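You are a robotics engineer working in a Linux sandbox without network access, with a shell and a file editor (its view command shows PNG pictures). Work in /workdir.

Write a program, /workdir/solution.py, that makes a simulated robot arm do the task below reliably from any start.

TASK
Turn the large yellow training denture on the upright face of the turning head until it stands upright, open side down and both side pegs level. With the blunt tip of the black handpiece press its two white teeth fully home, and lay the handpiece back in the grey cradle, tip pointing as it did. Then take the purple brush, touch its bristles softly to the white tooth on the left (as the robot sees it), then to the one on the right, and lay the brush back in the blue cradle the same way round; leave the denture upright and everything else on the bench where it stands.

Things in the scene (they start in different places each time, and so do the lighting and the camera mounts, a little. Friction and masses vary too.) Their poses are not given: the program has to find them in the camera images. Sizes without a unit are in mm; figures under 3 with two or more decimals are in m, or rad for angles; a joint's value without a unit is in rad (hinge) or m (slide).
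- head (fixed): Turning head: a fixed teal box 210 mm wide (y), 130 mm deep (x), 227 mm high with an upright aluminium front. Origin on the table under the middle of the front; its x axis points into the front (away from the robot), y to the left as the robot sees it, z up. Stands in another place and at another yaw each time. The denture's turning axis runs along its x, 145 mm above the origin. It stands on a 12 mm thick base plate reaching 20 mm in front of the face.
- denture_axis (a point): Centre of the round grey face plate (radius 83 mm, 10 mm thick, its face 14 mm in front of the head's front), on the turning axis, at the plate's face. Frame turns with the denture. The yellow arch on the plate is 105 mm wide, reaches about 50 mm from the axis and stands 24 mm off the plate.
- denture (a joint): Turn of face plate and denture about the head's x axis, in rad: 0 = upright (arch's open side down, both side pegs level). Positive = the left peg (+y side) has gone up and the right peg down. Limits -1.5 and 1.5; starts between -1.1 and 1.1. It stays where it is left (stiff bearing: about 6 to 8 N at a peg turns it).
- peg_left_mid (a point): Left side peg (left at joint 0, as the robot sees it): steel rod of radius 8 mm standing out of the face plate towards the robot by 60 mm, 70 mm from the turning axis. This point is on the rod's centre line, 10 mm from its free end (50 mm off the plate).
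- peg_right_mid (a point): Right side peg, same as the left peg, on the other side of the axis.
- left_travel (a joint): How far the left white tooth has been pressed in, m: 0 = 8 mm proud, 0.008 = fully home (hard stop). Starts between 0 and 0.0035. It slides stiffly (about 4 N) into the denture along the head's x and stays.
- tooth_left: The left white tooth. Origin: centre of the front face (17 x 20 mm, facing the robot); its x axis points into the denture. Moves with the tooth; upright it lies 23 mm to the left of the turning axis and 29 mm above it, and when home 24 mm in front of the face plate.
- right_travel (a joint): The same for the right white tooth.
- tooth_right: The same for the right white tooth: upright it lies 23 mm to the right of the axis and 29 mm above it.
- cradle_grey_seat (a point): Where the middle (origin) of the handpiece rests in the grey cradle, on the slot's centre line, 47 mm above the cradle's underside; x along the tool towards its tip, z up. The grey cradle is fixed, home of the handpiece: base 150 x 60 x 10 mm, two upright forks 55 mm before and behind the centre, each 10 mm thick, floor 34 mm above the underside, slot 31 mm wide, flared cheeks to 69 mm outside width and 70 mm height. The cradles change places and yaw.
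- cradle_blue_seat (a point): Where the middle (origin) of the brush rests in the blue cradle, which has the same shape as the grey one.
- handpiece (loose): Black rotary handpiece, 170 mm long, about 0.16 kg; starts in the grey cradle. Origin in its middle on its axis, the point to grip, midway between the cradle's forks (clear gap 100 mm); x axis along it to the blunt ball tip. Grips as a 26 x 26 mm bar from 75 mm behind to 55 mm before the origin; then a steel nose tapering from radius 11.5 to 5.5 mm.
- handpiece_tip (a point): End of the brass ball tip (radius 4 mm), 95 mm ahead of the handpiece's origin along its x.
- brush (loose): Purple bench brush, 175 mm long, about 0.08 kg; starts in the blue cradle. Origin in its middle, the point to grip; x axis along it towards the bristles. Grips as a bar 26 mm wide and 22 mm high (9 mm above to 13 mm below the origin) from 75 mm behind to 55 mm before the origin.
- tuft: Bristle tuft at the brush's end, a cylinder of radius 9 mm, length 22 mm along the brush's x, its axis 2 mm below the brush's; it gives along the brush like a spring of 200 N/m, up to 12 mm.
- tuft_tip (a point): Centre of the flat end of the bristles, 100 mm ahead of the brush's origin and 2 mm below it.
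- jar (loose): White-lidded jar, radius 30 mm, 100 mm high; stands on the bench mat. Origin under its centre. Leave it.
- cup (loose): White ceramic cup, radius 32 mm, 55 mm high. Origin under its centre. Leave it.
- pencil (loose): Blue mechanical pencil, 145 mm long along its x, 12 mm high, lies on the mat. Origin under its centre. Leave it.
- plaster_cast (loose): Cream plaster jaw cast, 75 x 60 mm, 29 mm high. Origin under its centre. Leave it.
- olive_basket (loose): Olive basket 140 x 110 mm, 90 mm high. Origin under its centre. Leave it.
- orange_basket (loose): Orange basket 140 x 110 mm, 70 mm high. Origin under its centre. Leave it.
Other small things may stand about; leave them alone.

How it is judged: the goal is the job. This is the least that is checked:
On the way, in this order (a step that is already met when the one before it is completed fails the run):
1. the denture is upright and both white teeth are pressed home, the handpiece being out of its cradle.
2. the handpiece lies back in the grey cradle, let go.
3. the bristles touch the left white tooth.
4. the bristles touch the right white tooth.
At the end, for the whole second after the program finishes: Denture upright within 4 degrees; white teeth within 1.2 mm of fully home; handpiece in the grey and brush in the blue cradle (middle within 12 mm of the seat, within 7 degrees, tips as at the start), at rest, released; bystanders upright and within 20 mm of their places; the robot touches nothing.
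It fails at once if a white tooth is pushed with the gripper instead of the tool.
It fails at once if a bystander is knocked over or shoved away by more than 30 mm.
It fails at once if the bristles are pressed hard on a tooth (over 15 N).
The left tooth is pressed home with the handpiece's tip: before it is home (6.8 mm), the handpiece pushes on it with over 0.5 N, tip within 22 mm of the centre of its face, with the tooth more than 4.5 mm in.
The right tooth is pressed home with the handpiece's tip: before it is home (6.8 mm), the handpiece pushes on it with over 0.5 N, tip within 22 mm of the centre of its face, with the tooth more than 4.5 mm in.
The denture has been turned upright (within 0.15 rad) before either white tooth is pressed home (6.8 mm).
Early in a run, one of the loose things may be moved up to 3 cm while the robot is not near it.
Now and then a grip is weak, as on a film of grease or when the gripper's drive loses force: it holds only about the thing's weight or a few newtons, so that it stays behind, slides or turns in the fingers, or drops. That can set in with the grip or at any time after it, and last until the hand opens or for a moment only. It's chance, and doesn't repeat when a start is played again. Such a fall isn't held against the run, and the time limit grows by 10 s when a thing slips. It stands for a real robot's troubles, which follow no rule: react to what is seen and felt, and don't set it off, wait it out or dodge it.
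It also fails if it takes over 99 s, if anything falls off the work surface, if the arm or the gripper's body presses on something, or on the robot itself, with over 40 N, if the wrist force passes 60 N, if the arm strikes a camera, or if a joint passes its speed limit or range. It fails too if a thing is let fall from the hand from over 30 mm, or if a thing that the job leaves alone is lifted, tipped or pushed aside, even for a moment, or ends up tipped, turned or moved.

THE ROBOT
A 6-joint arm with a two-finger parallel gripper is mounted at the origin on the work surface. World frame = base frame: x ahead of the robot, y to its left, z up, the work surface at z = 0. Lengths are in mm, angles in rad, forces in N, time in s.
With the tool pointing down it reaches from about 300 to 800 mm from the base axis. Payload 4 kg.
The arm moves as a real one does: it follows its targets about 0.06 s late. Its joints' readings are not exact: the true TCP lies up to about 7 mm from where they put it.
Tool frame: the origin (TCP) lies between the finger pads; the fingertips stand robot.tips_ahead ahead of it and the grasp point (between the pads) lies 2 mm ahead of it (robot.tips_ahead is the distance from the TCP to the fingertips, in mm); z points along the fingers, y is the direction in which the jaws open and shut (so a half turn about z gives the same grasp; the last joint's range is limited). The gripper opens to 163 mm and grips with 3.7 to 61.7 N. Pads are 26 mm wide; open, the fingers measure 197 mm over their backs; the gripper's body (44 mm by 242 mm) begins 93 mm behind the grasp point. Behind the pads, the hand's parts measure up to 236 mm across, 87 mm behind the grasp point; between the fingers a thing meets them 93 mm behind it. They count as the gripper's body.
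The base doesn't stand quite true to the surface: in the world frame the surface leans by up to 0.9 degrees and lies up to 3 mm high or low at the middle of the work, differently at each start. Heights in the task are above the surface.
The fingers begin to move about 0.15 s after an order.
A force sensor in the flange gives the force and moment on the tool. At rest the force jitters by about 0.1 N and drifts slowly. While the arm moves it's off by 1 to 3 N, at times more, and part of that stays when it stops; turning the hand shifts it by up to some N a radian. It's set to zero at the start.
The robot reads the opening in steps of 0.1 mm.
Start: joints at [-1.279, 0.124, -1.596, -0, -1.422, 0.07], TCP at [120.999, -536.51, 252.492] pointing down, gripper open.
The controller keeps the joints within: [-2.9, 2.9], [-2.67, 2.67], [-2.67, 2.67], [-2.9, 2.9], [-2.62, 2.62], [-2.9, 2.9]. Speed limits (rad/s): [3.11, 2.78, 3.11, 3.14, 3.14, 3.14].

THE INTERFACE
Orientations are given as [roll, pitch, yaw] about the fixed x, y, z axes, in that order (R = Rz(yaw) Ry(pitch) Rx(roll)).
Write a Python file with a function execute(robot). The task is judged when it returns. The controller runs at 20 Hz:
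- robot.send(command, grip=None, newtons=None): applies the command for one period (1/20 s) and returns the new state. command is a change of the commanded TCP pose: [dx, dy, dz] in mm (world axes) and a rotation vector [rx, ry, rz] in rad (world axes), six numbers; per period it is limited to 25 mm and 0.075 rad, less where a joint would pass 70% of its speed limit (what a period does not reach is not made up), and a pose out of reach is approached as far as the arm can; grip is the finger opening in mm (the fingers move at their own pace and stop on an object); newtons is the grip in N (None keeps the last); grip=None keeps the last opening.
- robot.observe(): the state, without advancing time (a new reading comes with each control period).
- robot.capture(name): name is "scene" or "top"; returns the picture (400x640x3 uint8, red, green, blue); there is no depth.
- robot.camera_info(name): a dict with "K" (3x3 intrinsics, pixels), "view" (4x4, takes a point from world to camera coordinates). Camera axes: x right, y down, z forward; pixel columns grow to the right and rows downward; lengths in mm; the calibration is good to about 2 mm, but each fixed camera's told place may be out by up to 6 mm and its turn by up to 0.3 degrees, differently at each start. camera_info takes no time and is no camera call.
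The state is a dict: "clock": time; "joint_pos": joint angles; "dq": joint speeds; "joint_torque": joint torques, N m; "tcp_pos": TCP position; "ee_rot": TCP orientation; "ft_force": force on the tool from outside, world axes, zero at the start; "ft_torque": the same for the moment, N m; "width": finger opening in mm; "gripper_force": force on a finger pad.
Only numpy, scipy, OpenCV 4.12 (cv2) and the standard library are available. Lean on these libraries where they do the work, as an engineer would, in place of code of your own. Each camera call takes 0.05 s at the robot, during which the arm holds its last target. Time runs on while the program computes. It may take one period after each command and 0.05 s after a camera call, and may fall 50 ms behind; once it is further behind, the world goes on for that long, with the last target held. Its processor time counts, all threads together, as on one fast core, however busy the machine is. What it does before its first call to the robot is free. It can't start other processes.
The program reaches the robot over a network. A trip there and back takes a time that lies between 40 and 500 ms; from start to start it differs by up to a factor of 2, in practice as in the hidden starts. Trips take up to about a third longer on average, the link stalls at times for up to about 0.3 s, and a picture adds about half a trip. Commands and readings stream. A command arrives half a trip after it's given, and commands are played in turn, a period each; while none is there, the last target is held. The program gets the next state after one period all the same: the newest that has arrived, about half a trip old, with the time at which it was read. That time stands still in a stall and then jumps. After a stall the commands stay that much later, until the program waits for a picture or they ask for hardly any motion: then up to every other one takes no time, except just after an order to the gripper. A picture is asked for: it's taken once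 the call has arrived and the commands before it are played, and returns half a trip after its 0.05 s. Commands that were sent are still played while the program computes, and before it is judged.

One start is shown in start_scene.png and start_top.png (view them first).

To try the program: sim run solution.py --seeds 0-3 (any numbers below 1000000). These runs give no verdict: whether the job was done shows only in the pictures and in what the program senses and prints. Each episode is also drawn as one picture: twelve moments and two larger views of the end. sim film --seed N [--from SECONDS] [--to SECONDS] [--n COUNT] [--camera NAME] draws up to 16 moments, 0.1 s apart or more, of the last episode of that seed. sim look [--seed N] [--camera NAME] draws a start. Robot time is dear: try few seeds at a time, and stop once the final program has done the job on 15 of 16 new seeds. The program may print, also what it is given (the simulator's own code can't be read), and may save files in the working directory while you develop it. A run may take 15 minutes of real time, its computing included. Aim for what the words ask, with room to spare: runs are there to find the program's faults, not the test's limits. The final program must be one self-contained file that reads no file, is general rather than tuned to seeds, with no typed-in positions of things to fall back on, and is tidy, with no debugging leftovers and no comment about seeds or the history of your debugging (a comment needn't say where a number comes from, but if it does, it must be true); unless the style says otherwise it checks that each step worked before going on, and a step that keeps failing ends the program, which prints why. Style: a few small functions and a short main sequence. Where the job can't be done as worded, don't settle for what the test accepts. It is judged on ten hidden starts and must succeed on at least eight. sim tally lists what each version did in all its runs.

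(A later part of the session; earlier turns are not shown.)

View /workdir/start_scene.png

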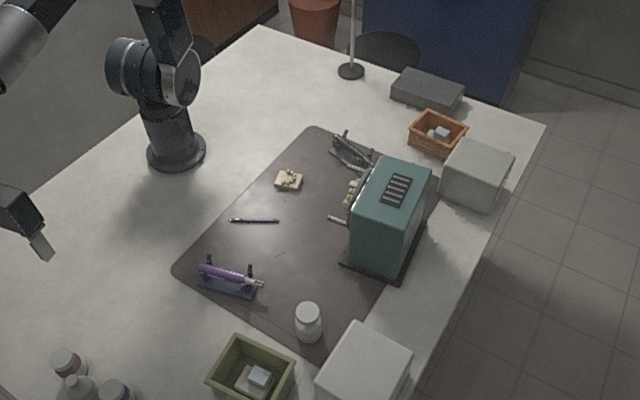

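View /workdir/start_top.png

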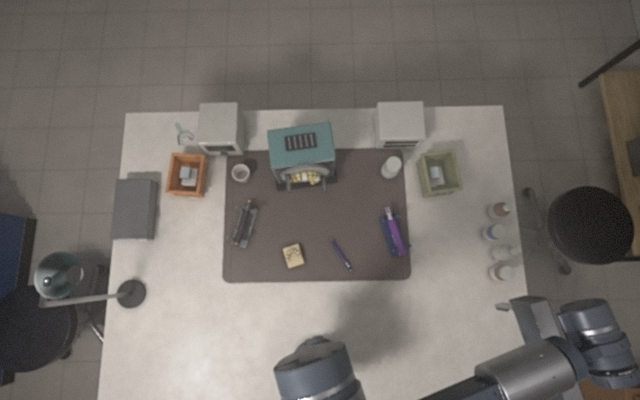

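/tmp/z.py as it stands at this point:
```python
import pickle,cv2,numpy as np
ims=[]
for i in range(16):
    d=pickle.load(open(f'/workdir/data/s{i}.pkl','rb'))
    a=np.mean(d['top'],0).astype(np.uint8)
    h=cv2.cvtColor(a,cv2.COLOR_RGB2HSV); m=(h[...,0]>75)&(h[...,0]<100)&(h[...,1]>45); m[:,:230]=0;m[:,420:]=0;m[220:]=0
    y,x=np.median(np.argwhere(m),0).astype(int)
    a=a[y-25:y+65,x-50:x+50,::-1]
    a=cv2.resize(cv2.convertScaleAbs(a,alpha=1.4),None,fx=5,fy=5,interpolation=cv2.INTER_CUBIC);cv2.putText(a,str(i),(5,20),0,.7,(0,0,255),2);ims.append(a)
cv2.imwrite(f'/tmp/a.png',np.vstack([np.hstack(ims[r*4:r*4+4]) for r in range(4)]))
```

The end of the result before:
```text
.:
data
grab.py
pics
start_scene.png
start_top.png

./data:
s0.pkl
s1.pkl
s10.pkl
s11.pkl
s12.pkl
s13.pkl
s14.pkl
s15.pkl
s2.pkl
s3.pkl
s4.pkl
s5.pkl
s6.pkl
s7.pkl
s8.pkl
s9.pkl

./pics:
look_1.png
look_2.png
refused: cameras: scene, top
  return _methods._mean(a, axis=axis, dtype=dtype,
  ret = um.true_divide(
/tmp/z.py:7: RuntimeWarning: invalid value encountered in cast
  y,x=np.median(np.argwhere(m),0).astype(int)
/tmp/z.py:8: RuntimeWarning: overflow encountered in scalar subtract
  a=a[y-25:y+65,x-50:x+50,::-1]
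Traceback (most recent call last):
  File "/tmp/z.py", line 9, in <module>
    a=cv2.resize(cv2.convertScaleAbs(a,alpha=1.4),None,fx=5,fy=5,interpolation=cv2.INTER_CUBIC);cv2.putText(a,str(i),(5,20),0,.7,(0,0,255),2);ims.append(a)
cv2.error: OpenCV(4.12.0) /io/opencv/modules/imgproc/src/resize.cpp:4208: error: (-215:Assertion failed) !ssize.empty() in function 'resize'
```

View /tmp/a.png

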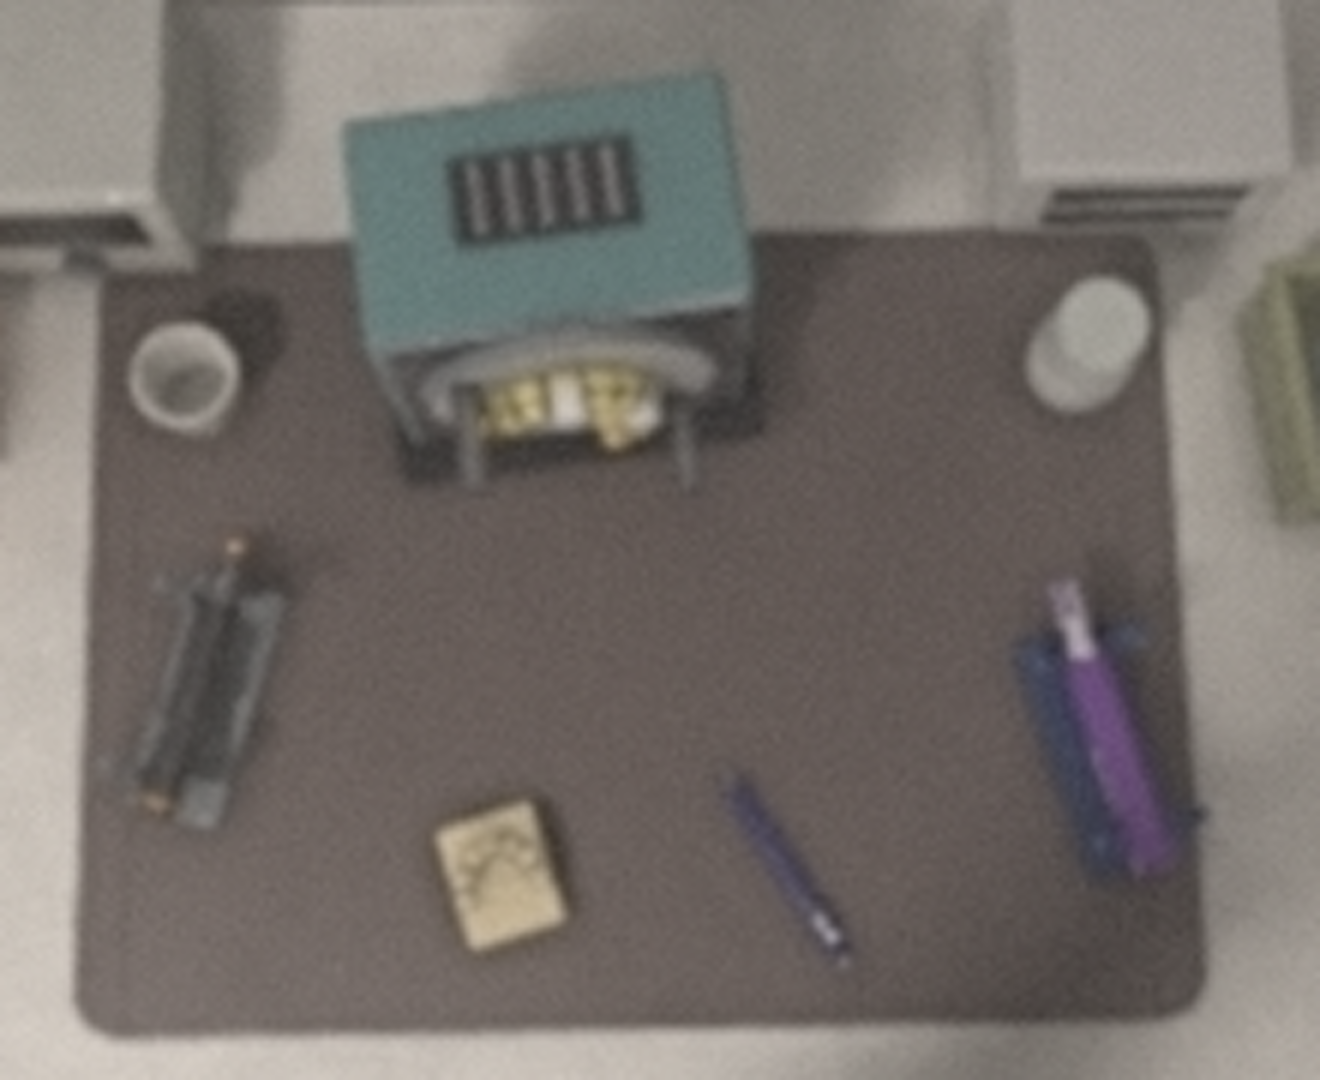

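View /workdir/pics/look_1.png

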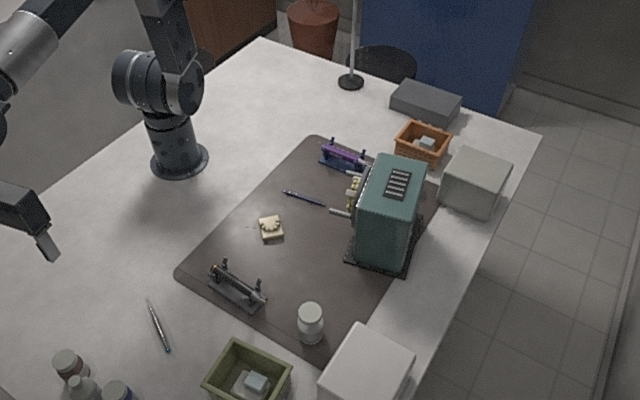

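```bash
cd /workdir; sed -i 's/h=cv2.cvtColor.*m\[:,:230\]=0/f=a.astype(float);m=(f[...,1]+f[...,2])\/2>f[...,0]*1.12+3; m[:,:230]=0/; s/^    y,x=\(.*\)/    y,x=\1;print(np.median(a[m],0))/' /tmp/z.py; python3 /tmp/z.py
```

View /tmp/a.png

```text
[108. 131. 127.]
[100. 121. 119.]
[ 83. 101.  99.]
[ 91. 109. 106.]
[ 99. 121. 118.]
[ 87. 106. 105.]
[ 85. 101.  98.]
[109. 129. 128.]
[50. 65. 54.]
[101. 121. 116.]
[ 88. 106. 104.]
[59. 79. 64.]
[ 97. 118. 116.]
[ 93. 112. 110.]
[ 93. 110. 108.]
[106. 125. 122.]
```

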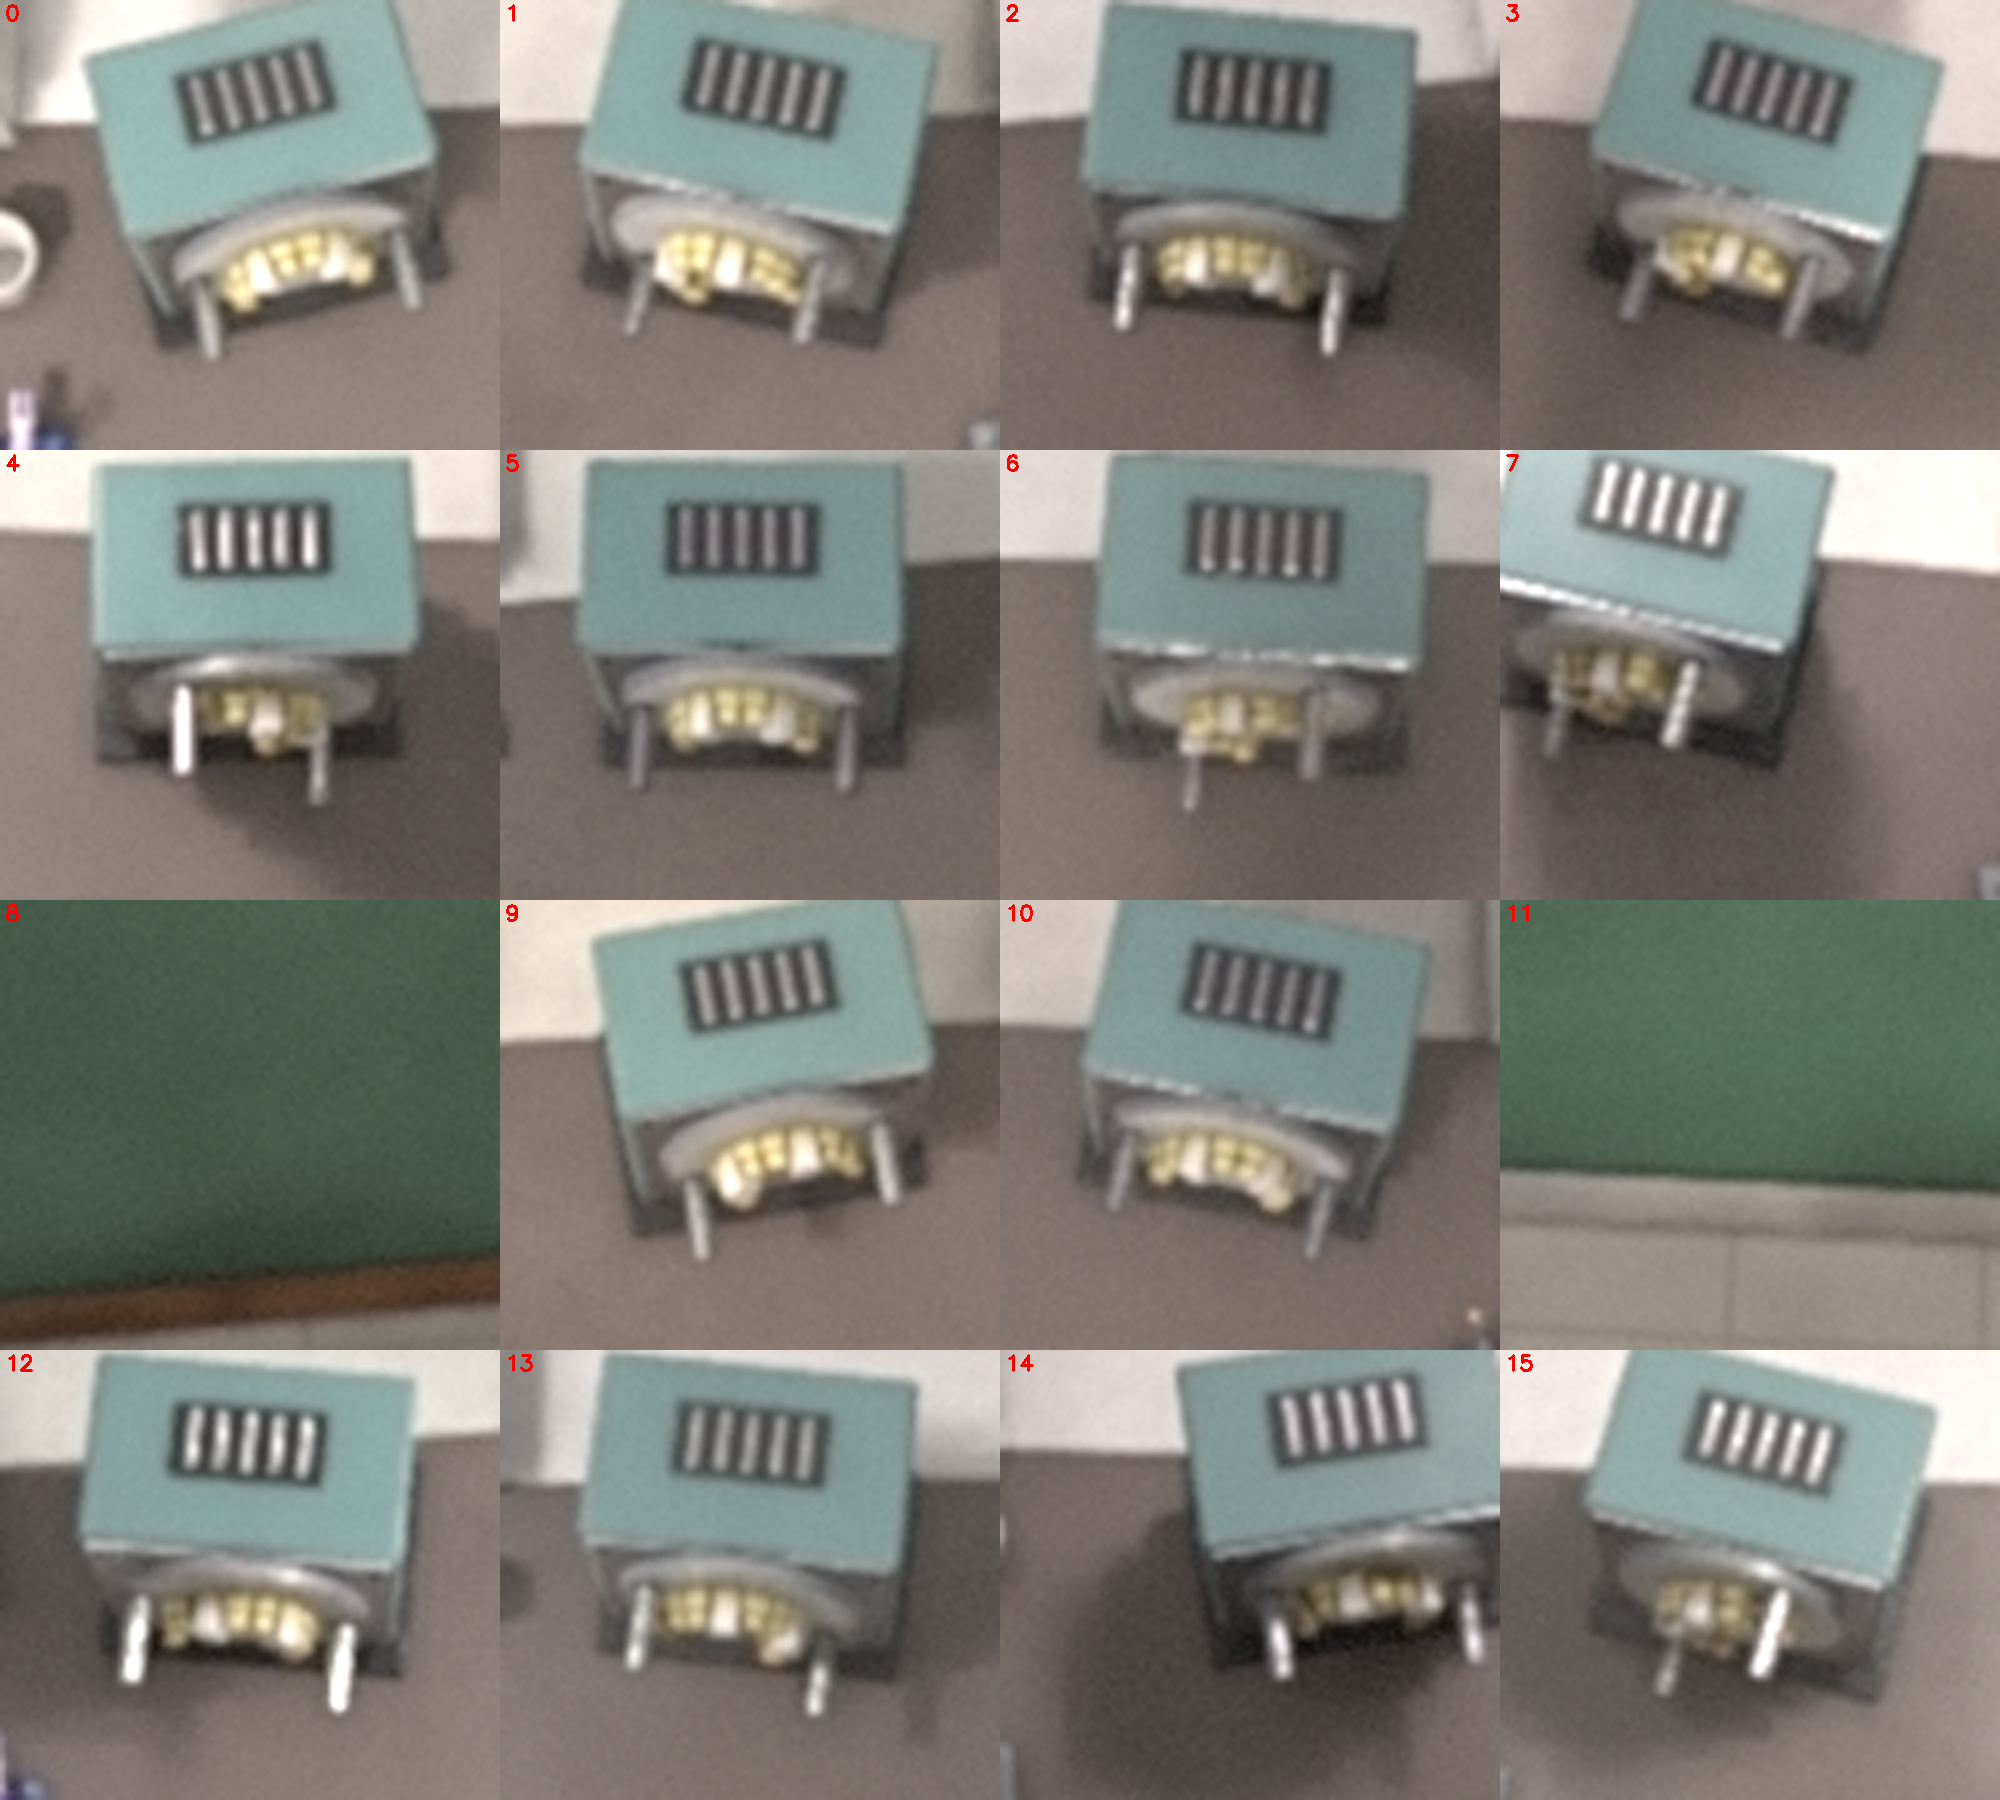

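```bash
cd /workdir; cat > /tmp/v.py <<'E'
import pickle,cv2,numpy as np
def load(i):
    d=pickle.load(open(f'/workdir/data/s{i}.pkl','rb'))
    return {n:(np.mean(d[n],0).astype(np.float32), d[n+'_info']['K']@d[n+'_info']['view'][:3]) for n in ('top','scene')}
def rect(v,z,x0,x1,y0,y1,s):
    im,P=v
    A=np.array([[0,-s,x1],[-s,0,y1],[0,0,z],[0,0,1]])
    return cv2.warpPerspective(im,P@A,(int((y1-y0)/s),int((x1-x0)/s)),flags=cv2.INTER_CUBIC|cv2.WARP_INVERSE_MAP)
def sheet(ims,n,f):
    ims=[np.clip(a,0,255).astype(np.uint8)[...,::-1] for a in ims]
    while len(ims)%n: ims.append(ims[0]*0)
    cv2.imwrite(f,np.vstack([np.hstack(ims[r:r+n]) for r in range(0,len(ims),n)]))
if __name__=='__main__':
  for n in('top','scene'):
    ims=[]
    for i in range(16):
        v=load(i)[n]
        for y in(280,-280): ims.append(1.7*rect(v,50,330,630,y-85,y+85,.7))
    sheet(ims,8,f'/tmp/{n}.png')
E
python3 /tmp/v.py
```

View /tmp/top.png

View /tmp/scene.png

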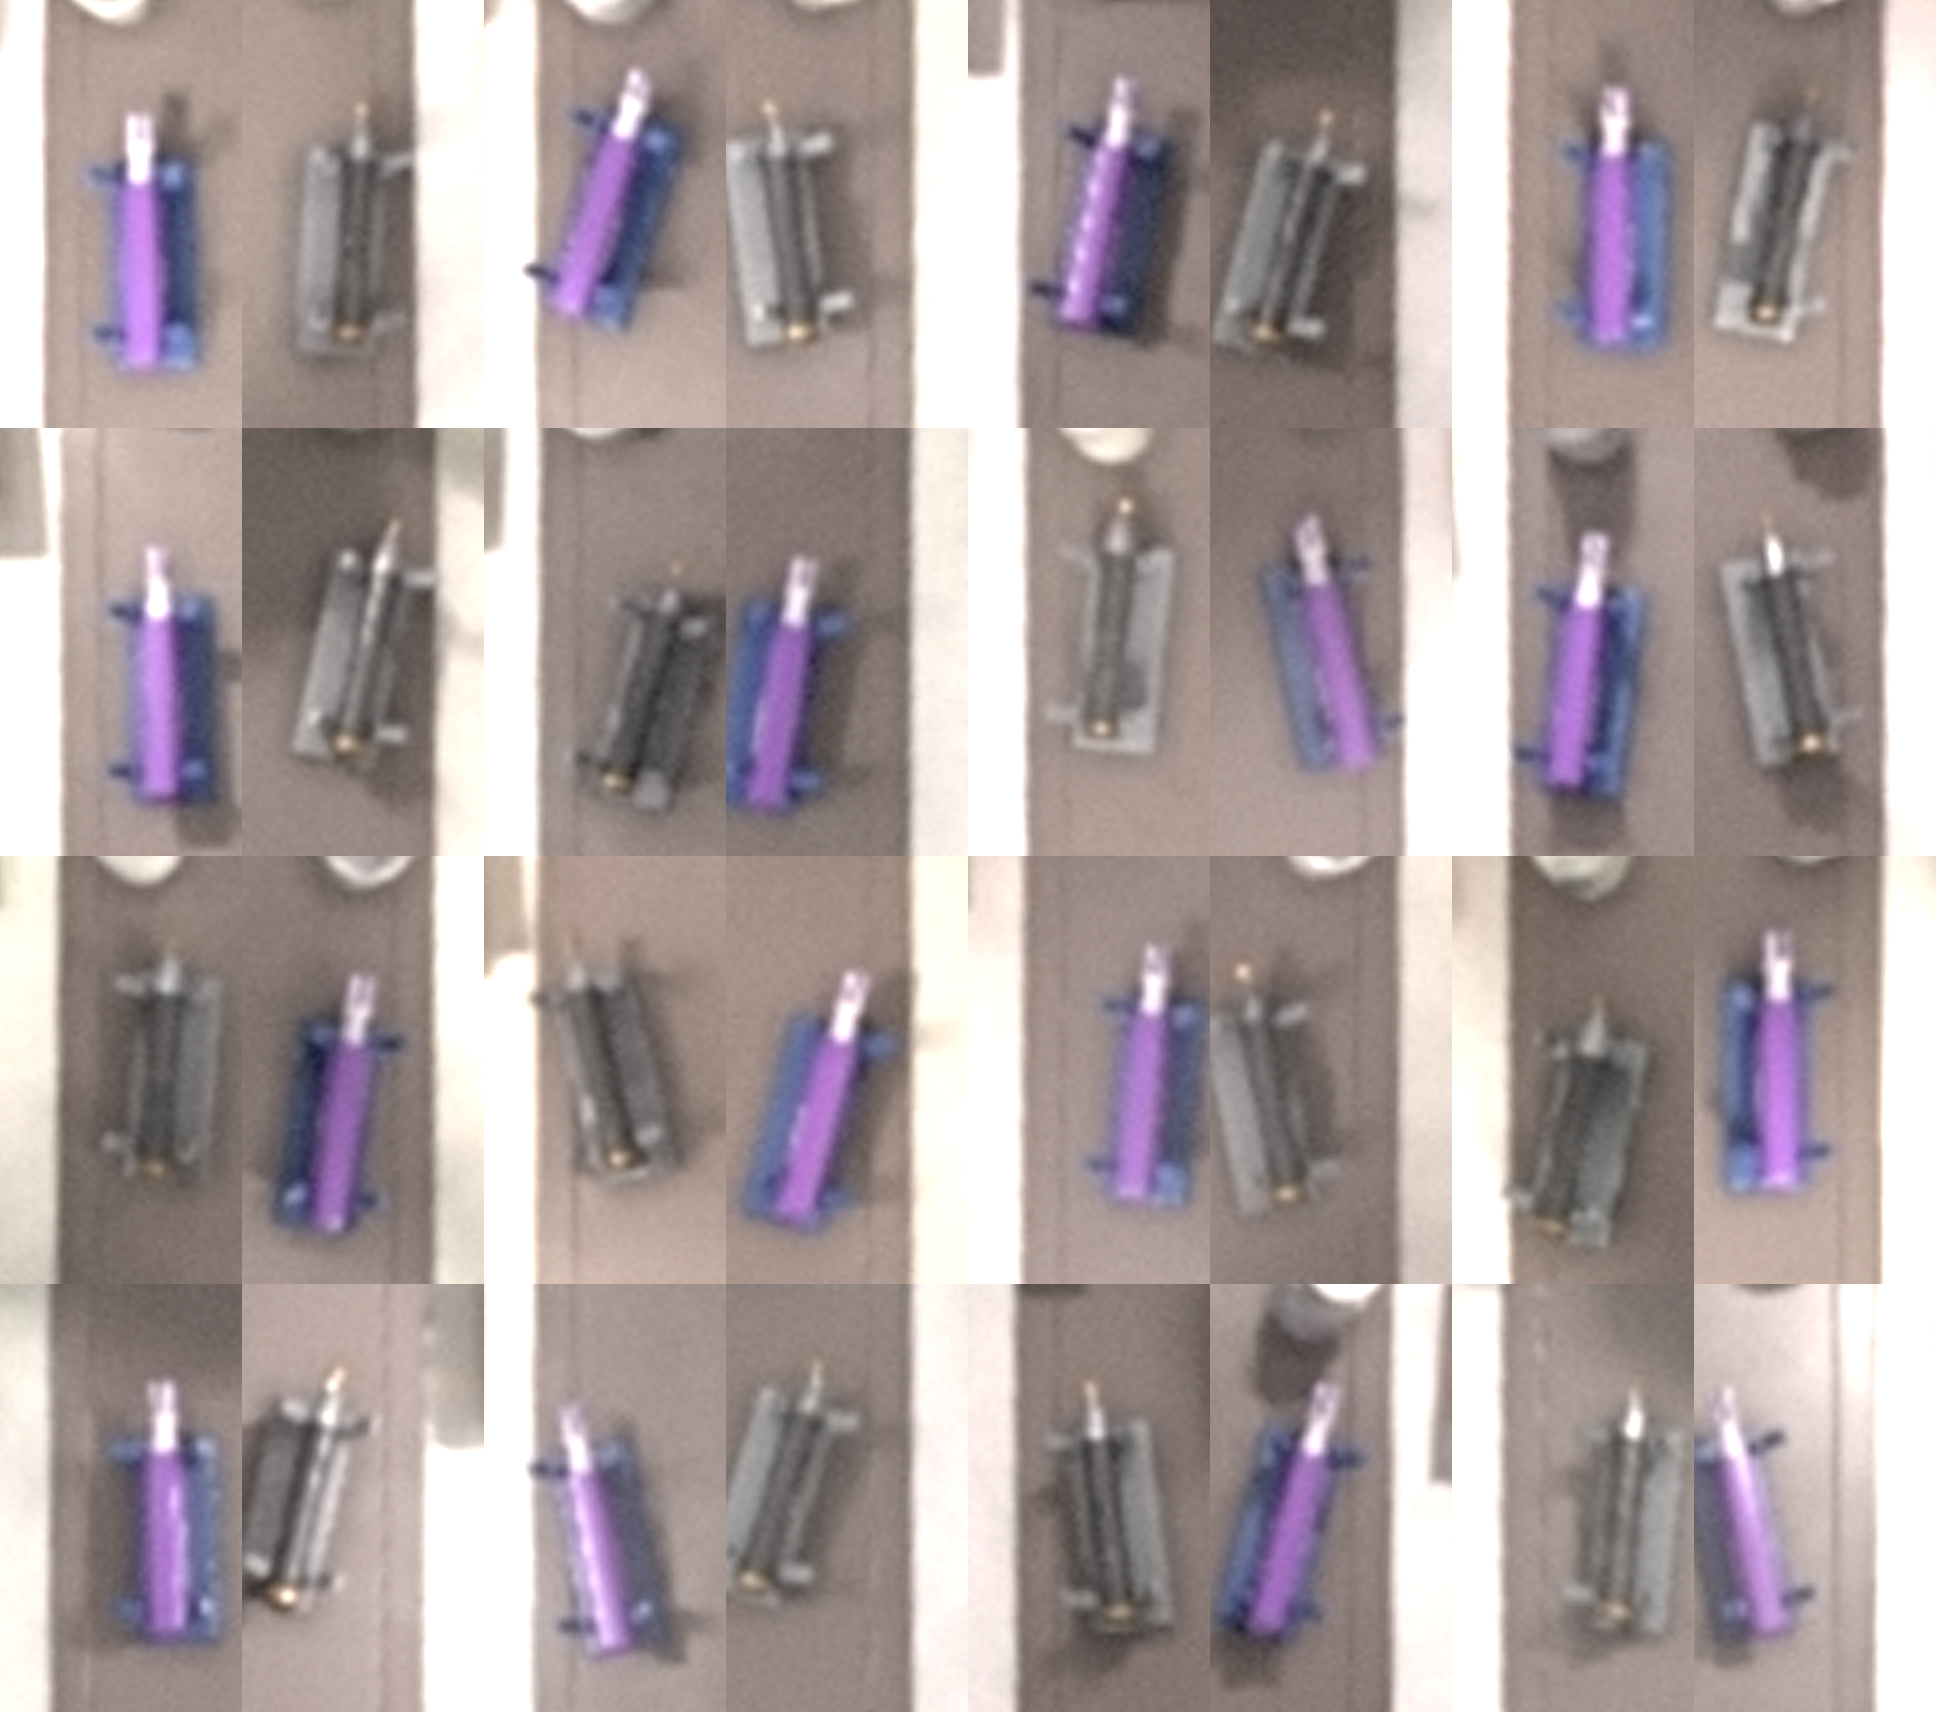

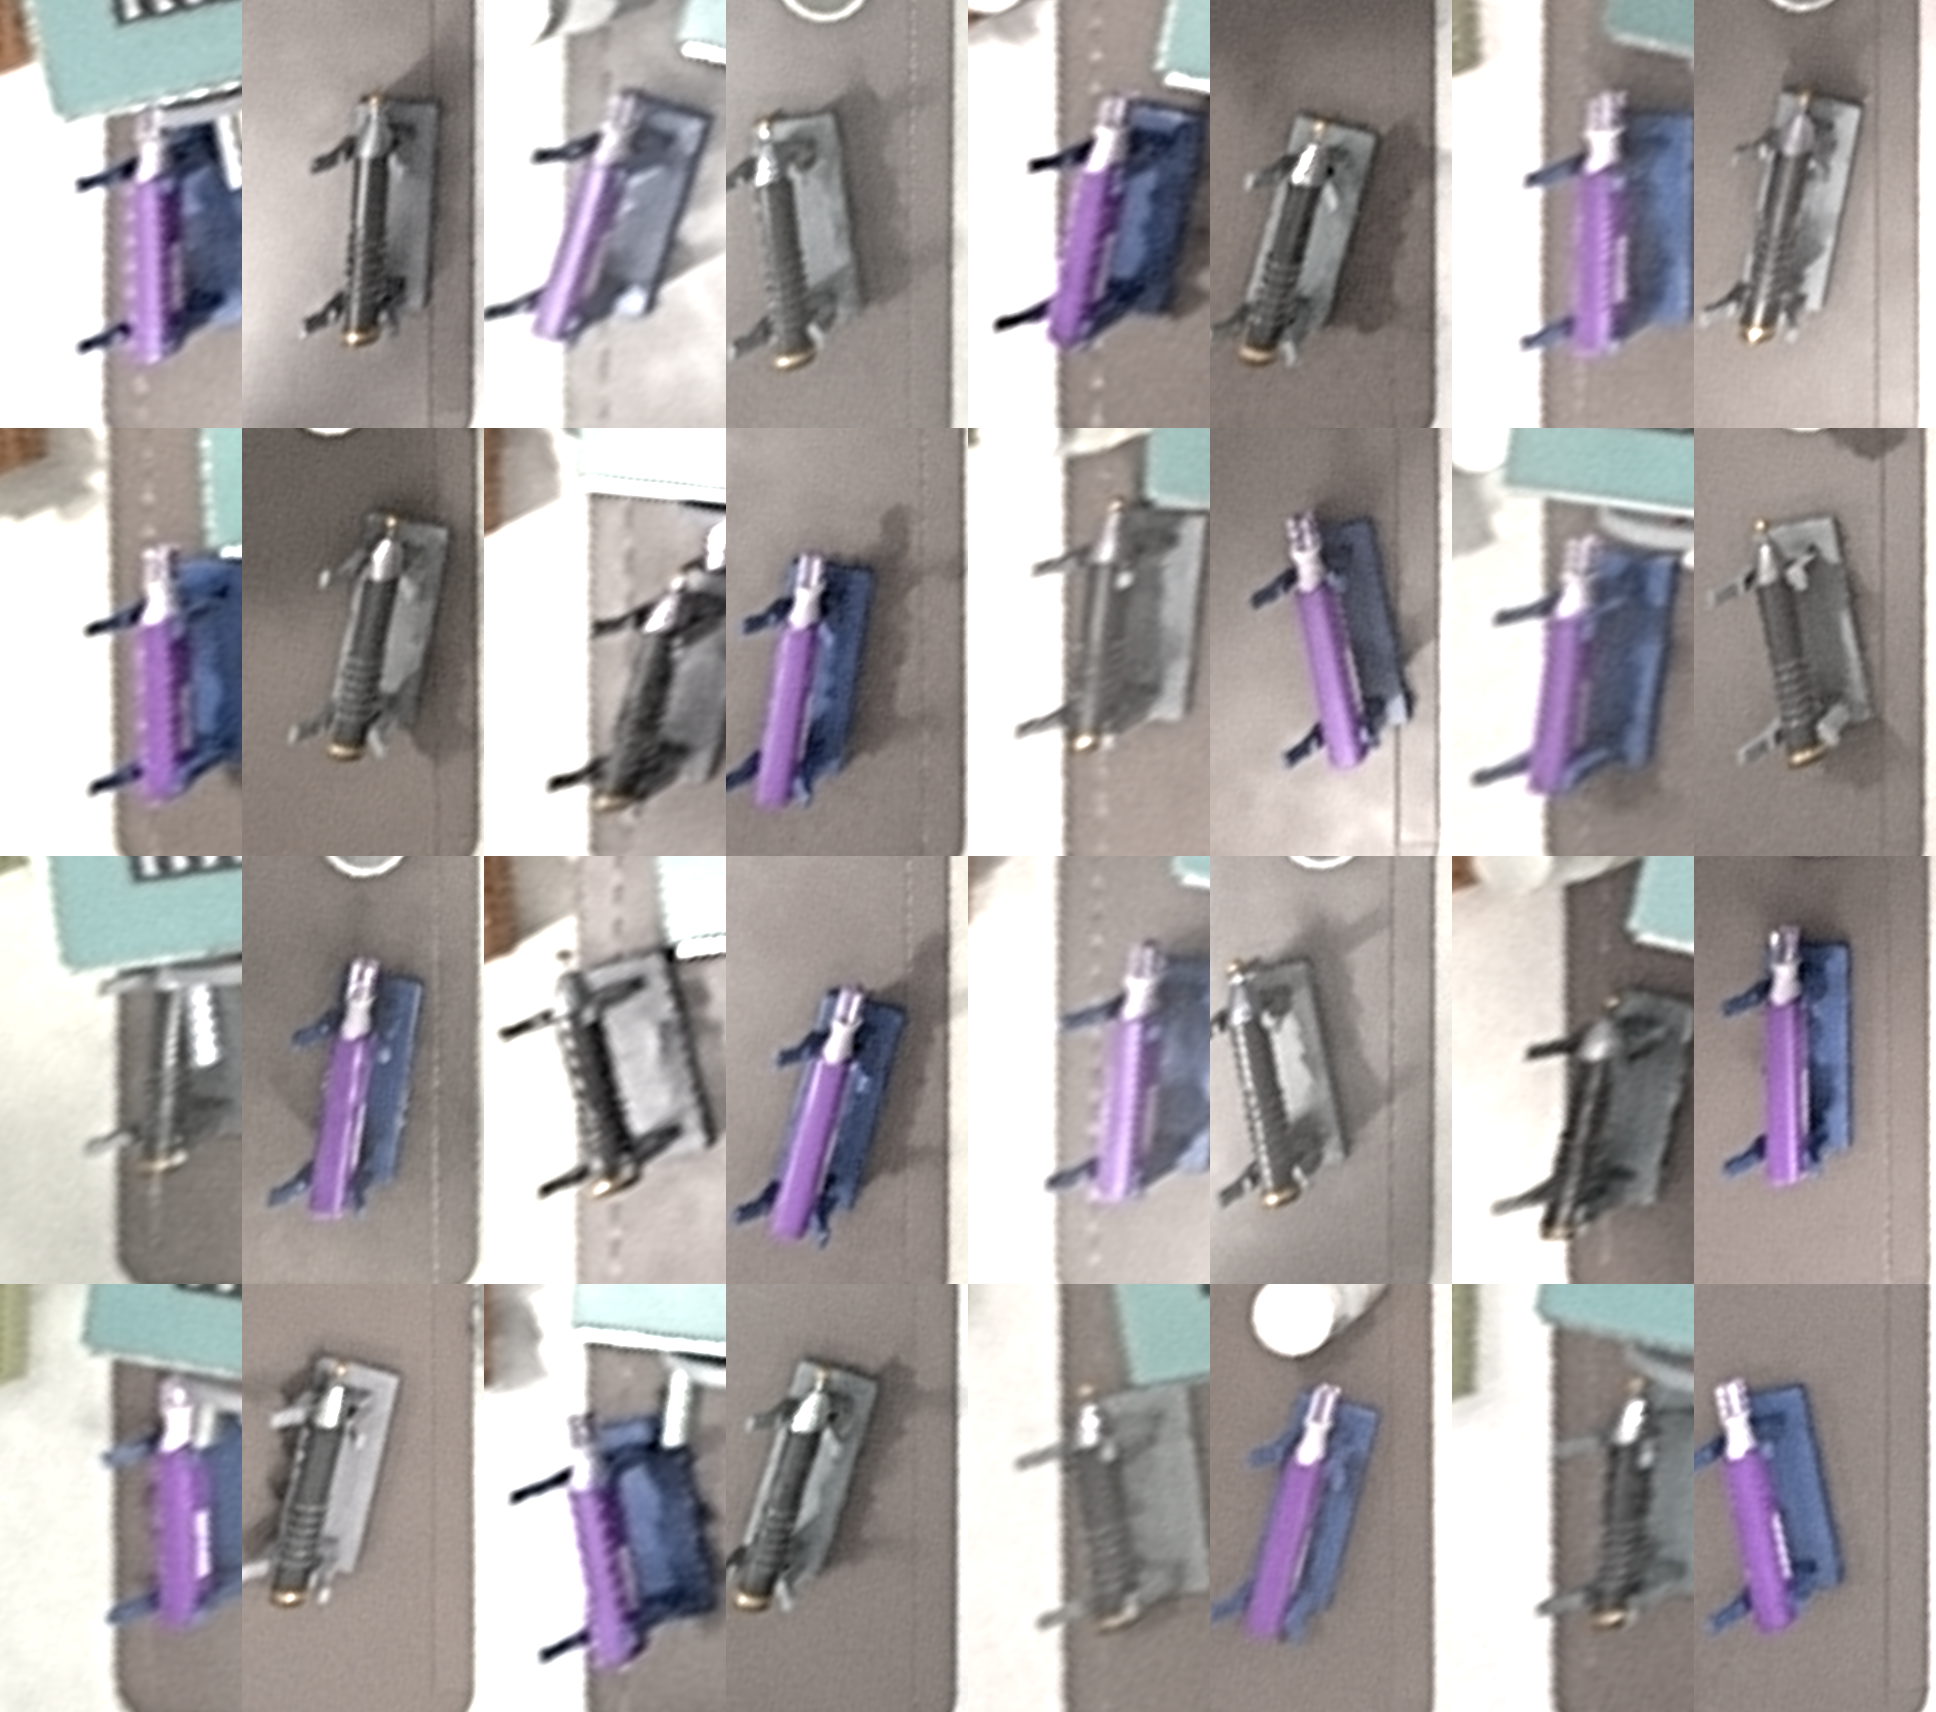

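```bash
cd /workdir; cat > /tmp/h.py <<'E'
import sys; sys.path.insert(0,'/tmp')
from v import *
ims=[];sc=[]
for i in range(16):
    v=load(i)['top']
    a=rect(v,227,400,900,-350,350,1)
    t=np.log(np.minimum(a[...,1],a[...,2])+5)-np.log(a[...,0]+5)
    n,l,st,_=cv2.connectedComponentsWithStats((cv2.GaussianBlur(t,(0,0),2)>.085).astype(np.uint8))
    k=1+np.argmax(st[1:,4]); pts=np.argwhere(l==k)
    (cx,cy),(w,h),an=cv2.minAreaRect((np.array([900,350])-pts).astype(np.float32))
    an=(an+45)%90-45;print(i,round(cx),round(cy),round(w),round(h),round(an,1))
    c,s=np.cos(np.radians(an)),np.sin(np.radians(an))
    T=np.array([[c,-s,0,cx],[s,c,0,cy],[0,0,1,0],[0,0,0,1]])
    ims.append(rect((v[0],v[1]@T),227,-100,100,-125,125,.25))
    v=load(i)['scene'];sc.append(rect((v[0],v[1]@T),227,-100,100,-125,125,.25))
m=np.mean(ims,0)*1.4
for x in range(0,1000,100): m[:,x]=255
for x in range(0,800,100): m[x]=255
sheet([m,np.mean(sc,0)*1.4],2,'/tmp/a.png')
E
python3 /tmp/h.py
```

View /tmp/a.png

```text
0 693 76 120 201 12.9
1 708 -46 203 120 -14.0
2 693 -39 203 123 -11.8
3 711 -16 202 118 -11.9
4 680 -34 121 200 2.2
5 707 25 204 122 -6.5
6 702 -24 198 117 -3.4
7 700 29 203 118 -8.5
8 692 65 120 201 7.8
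9 719 -12 114 198 7.8
10 717 -50 200 120 -9.5
11 671 -16 202 117 -14.3
12 686 45 205 123 -9.2
13 718 35 205 122 -6.8
14 706 6 119 198 10.8
15 703 23 196 118 -13.6
```

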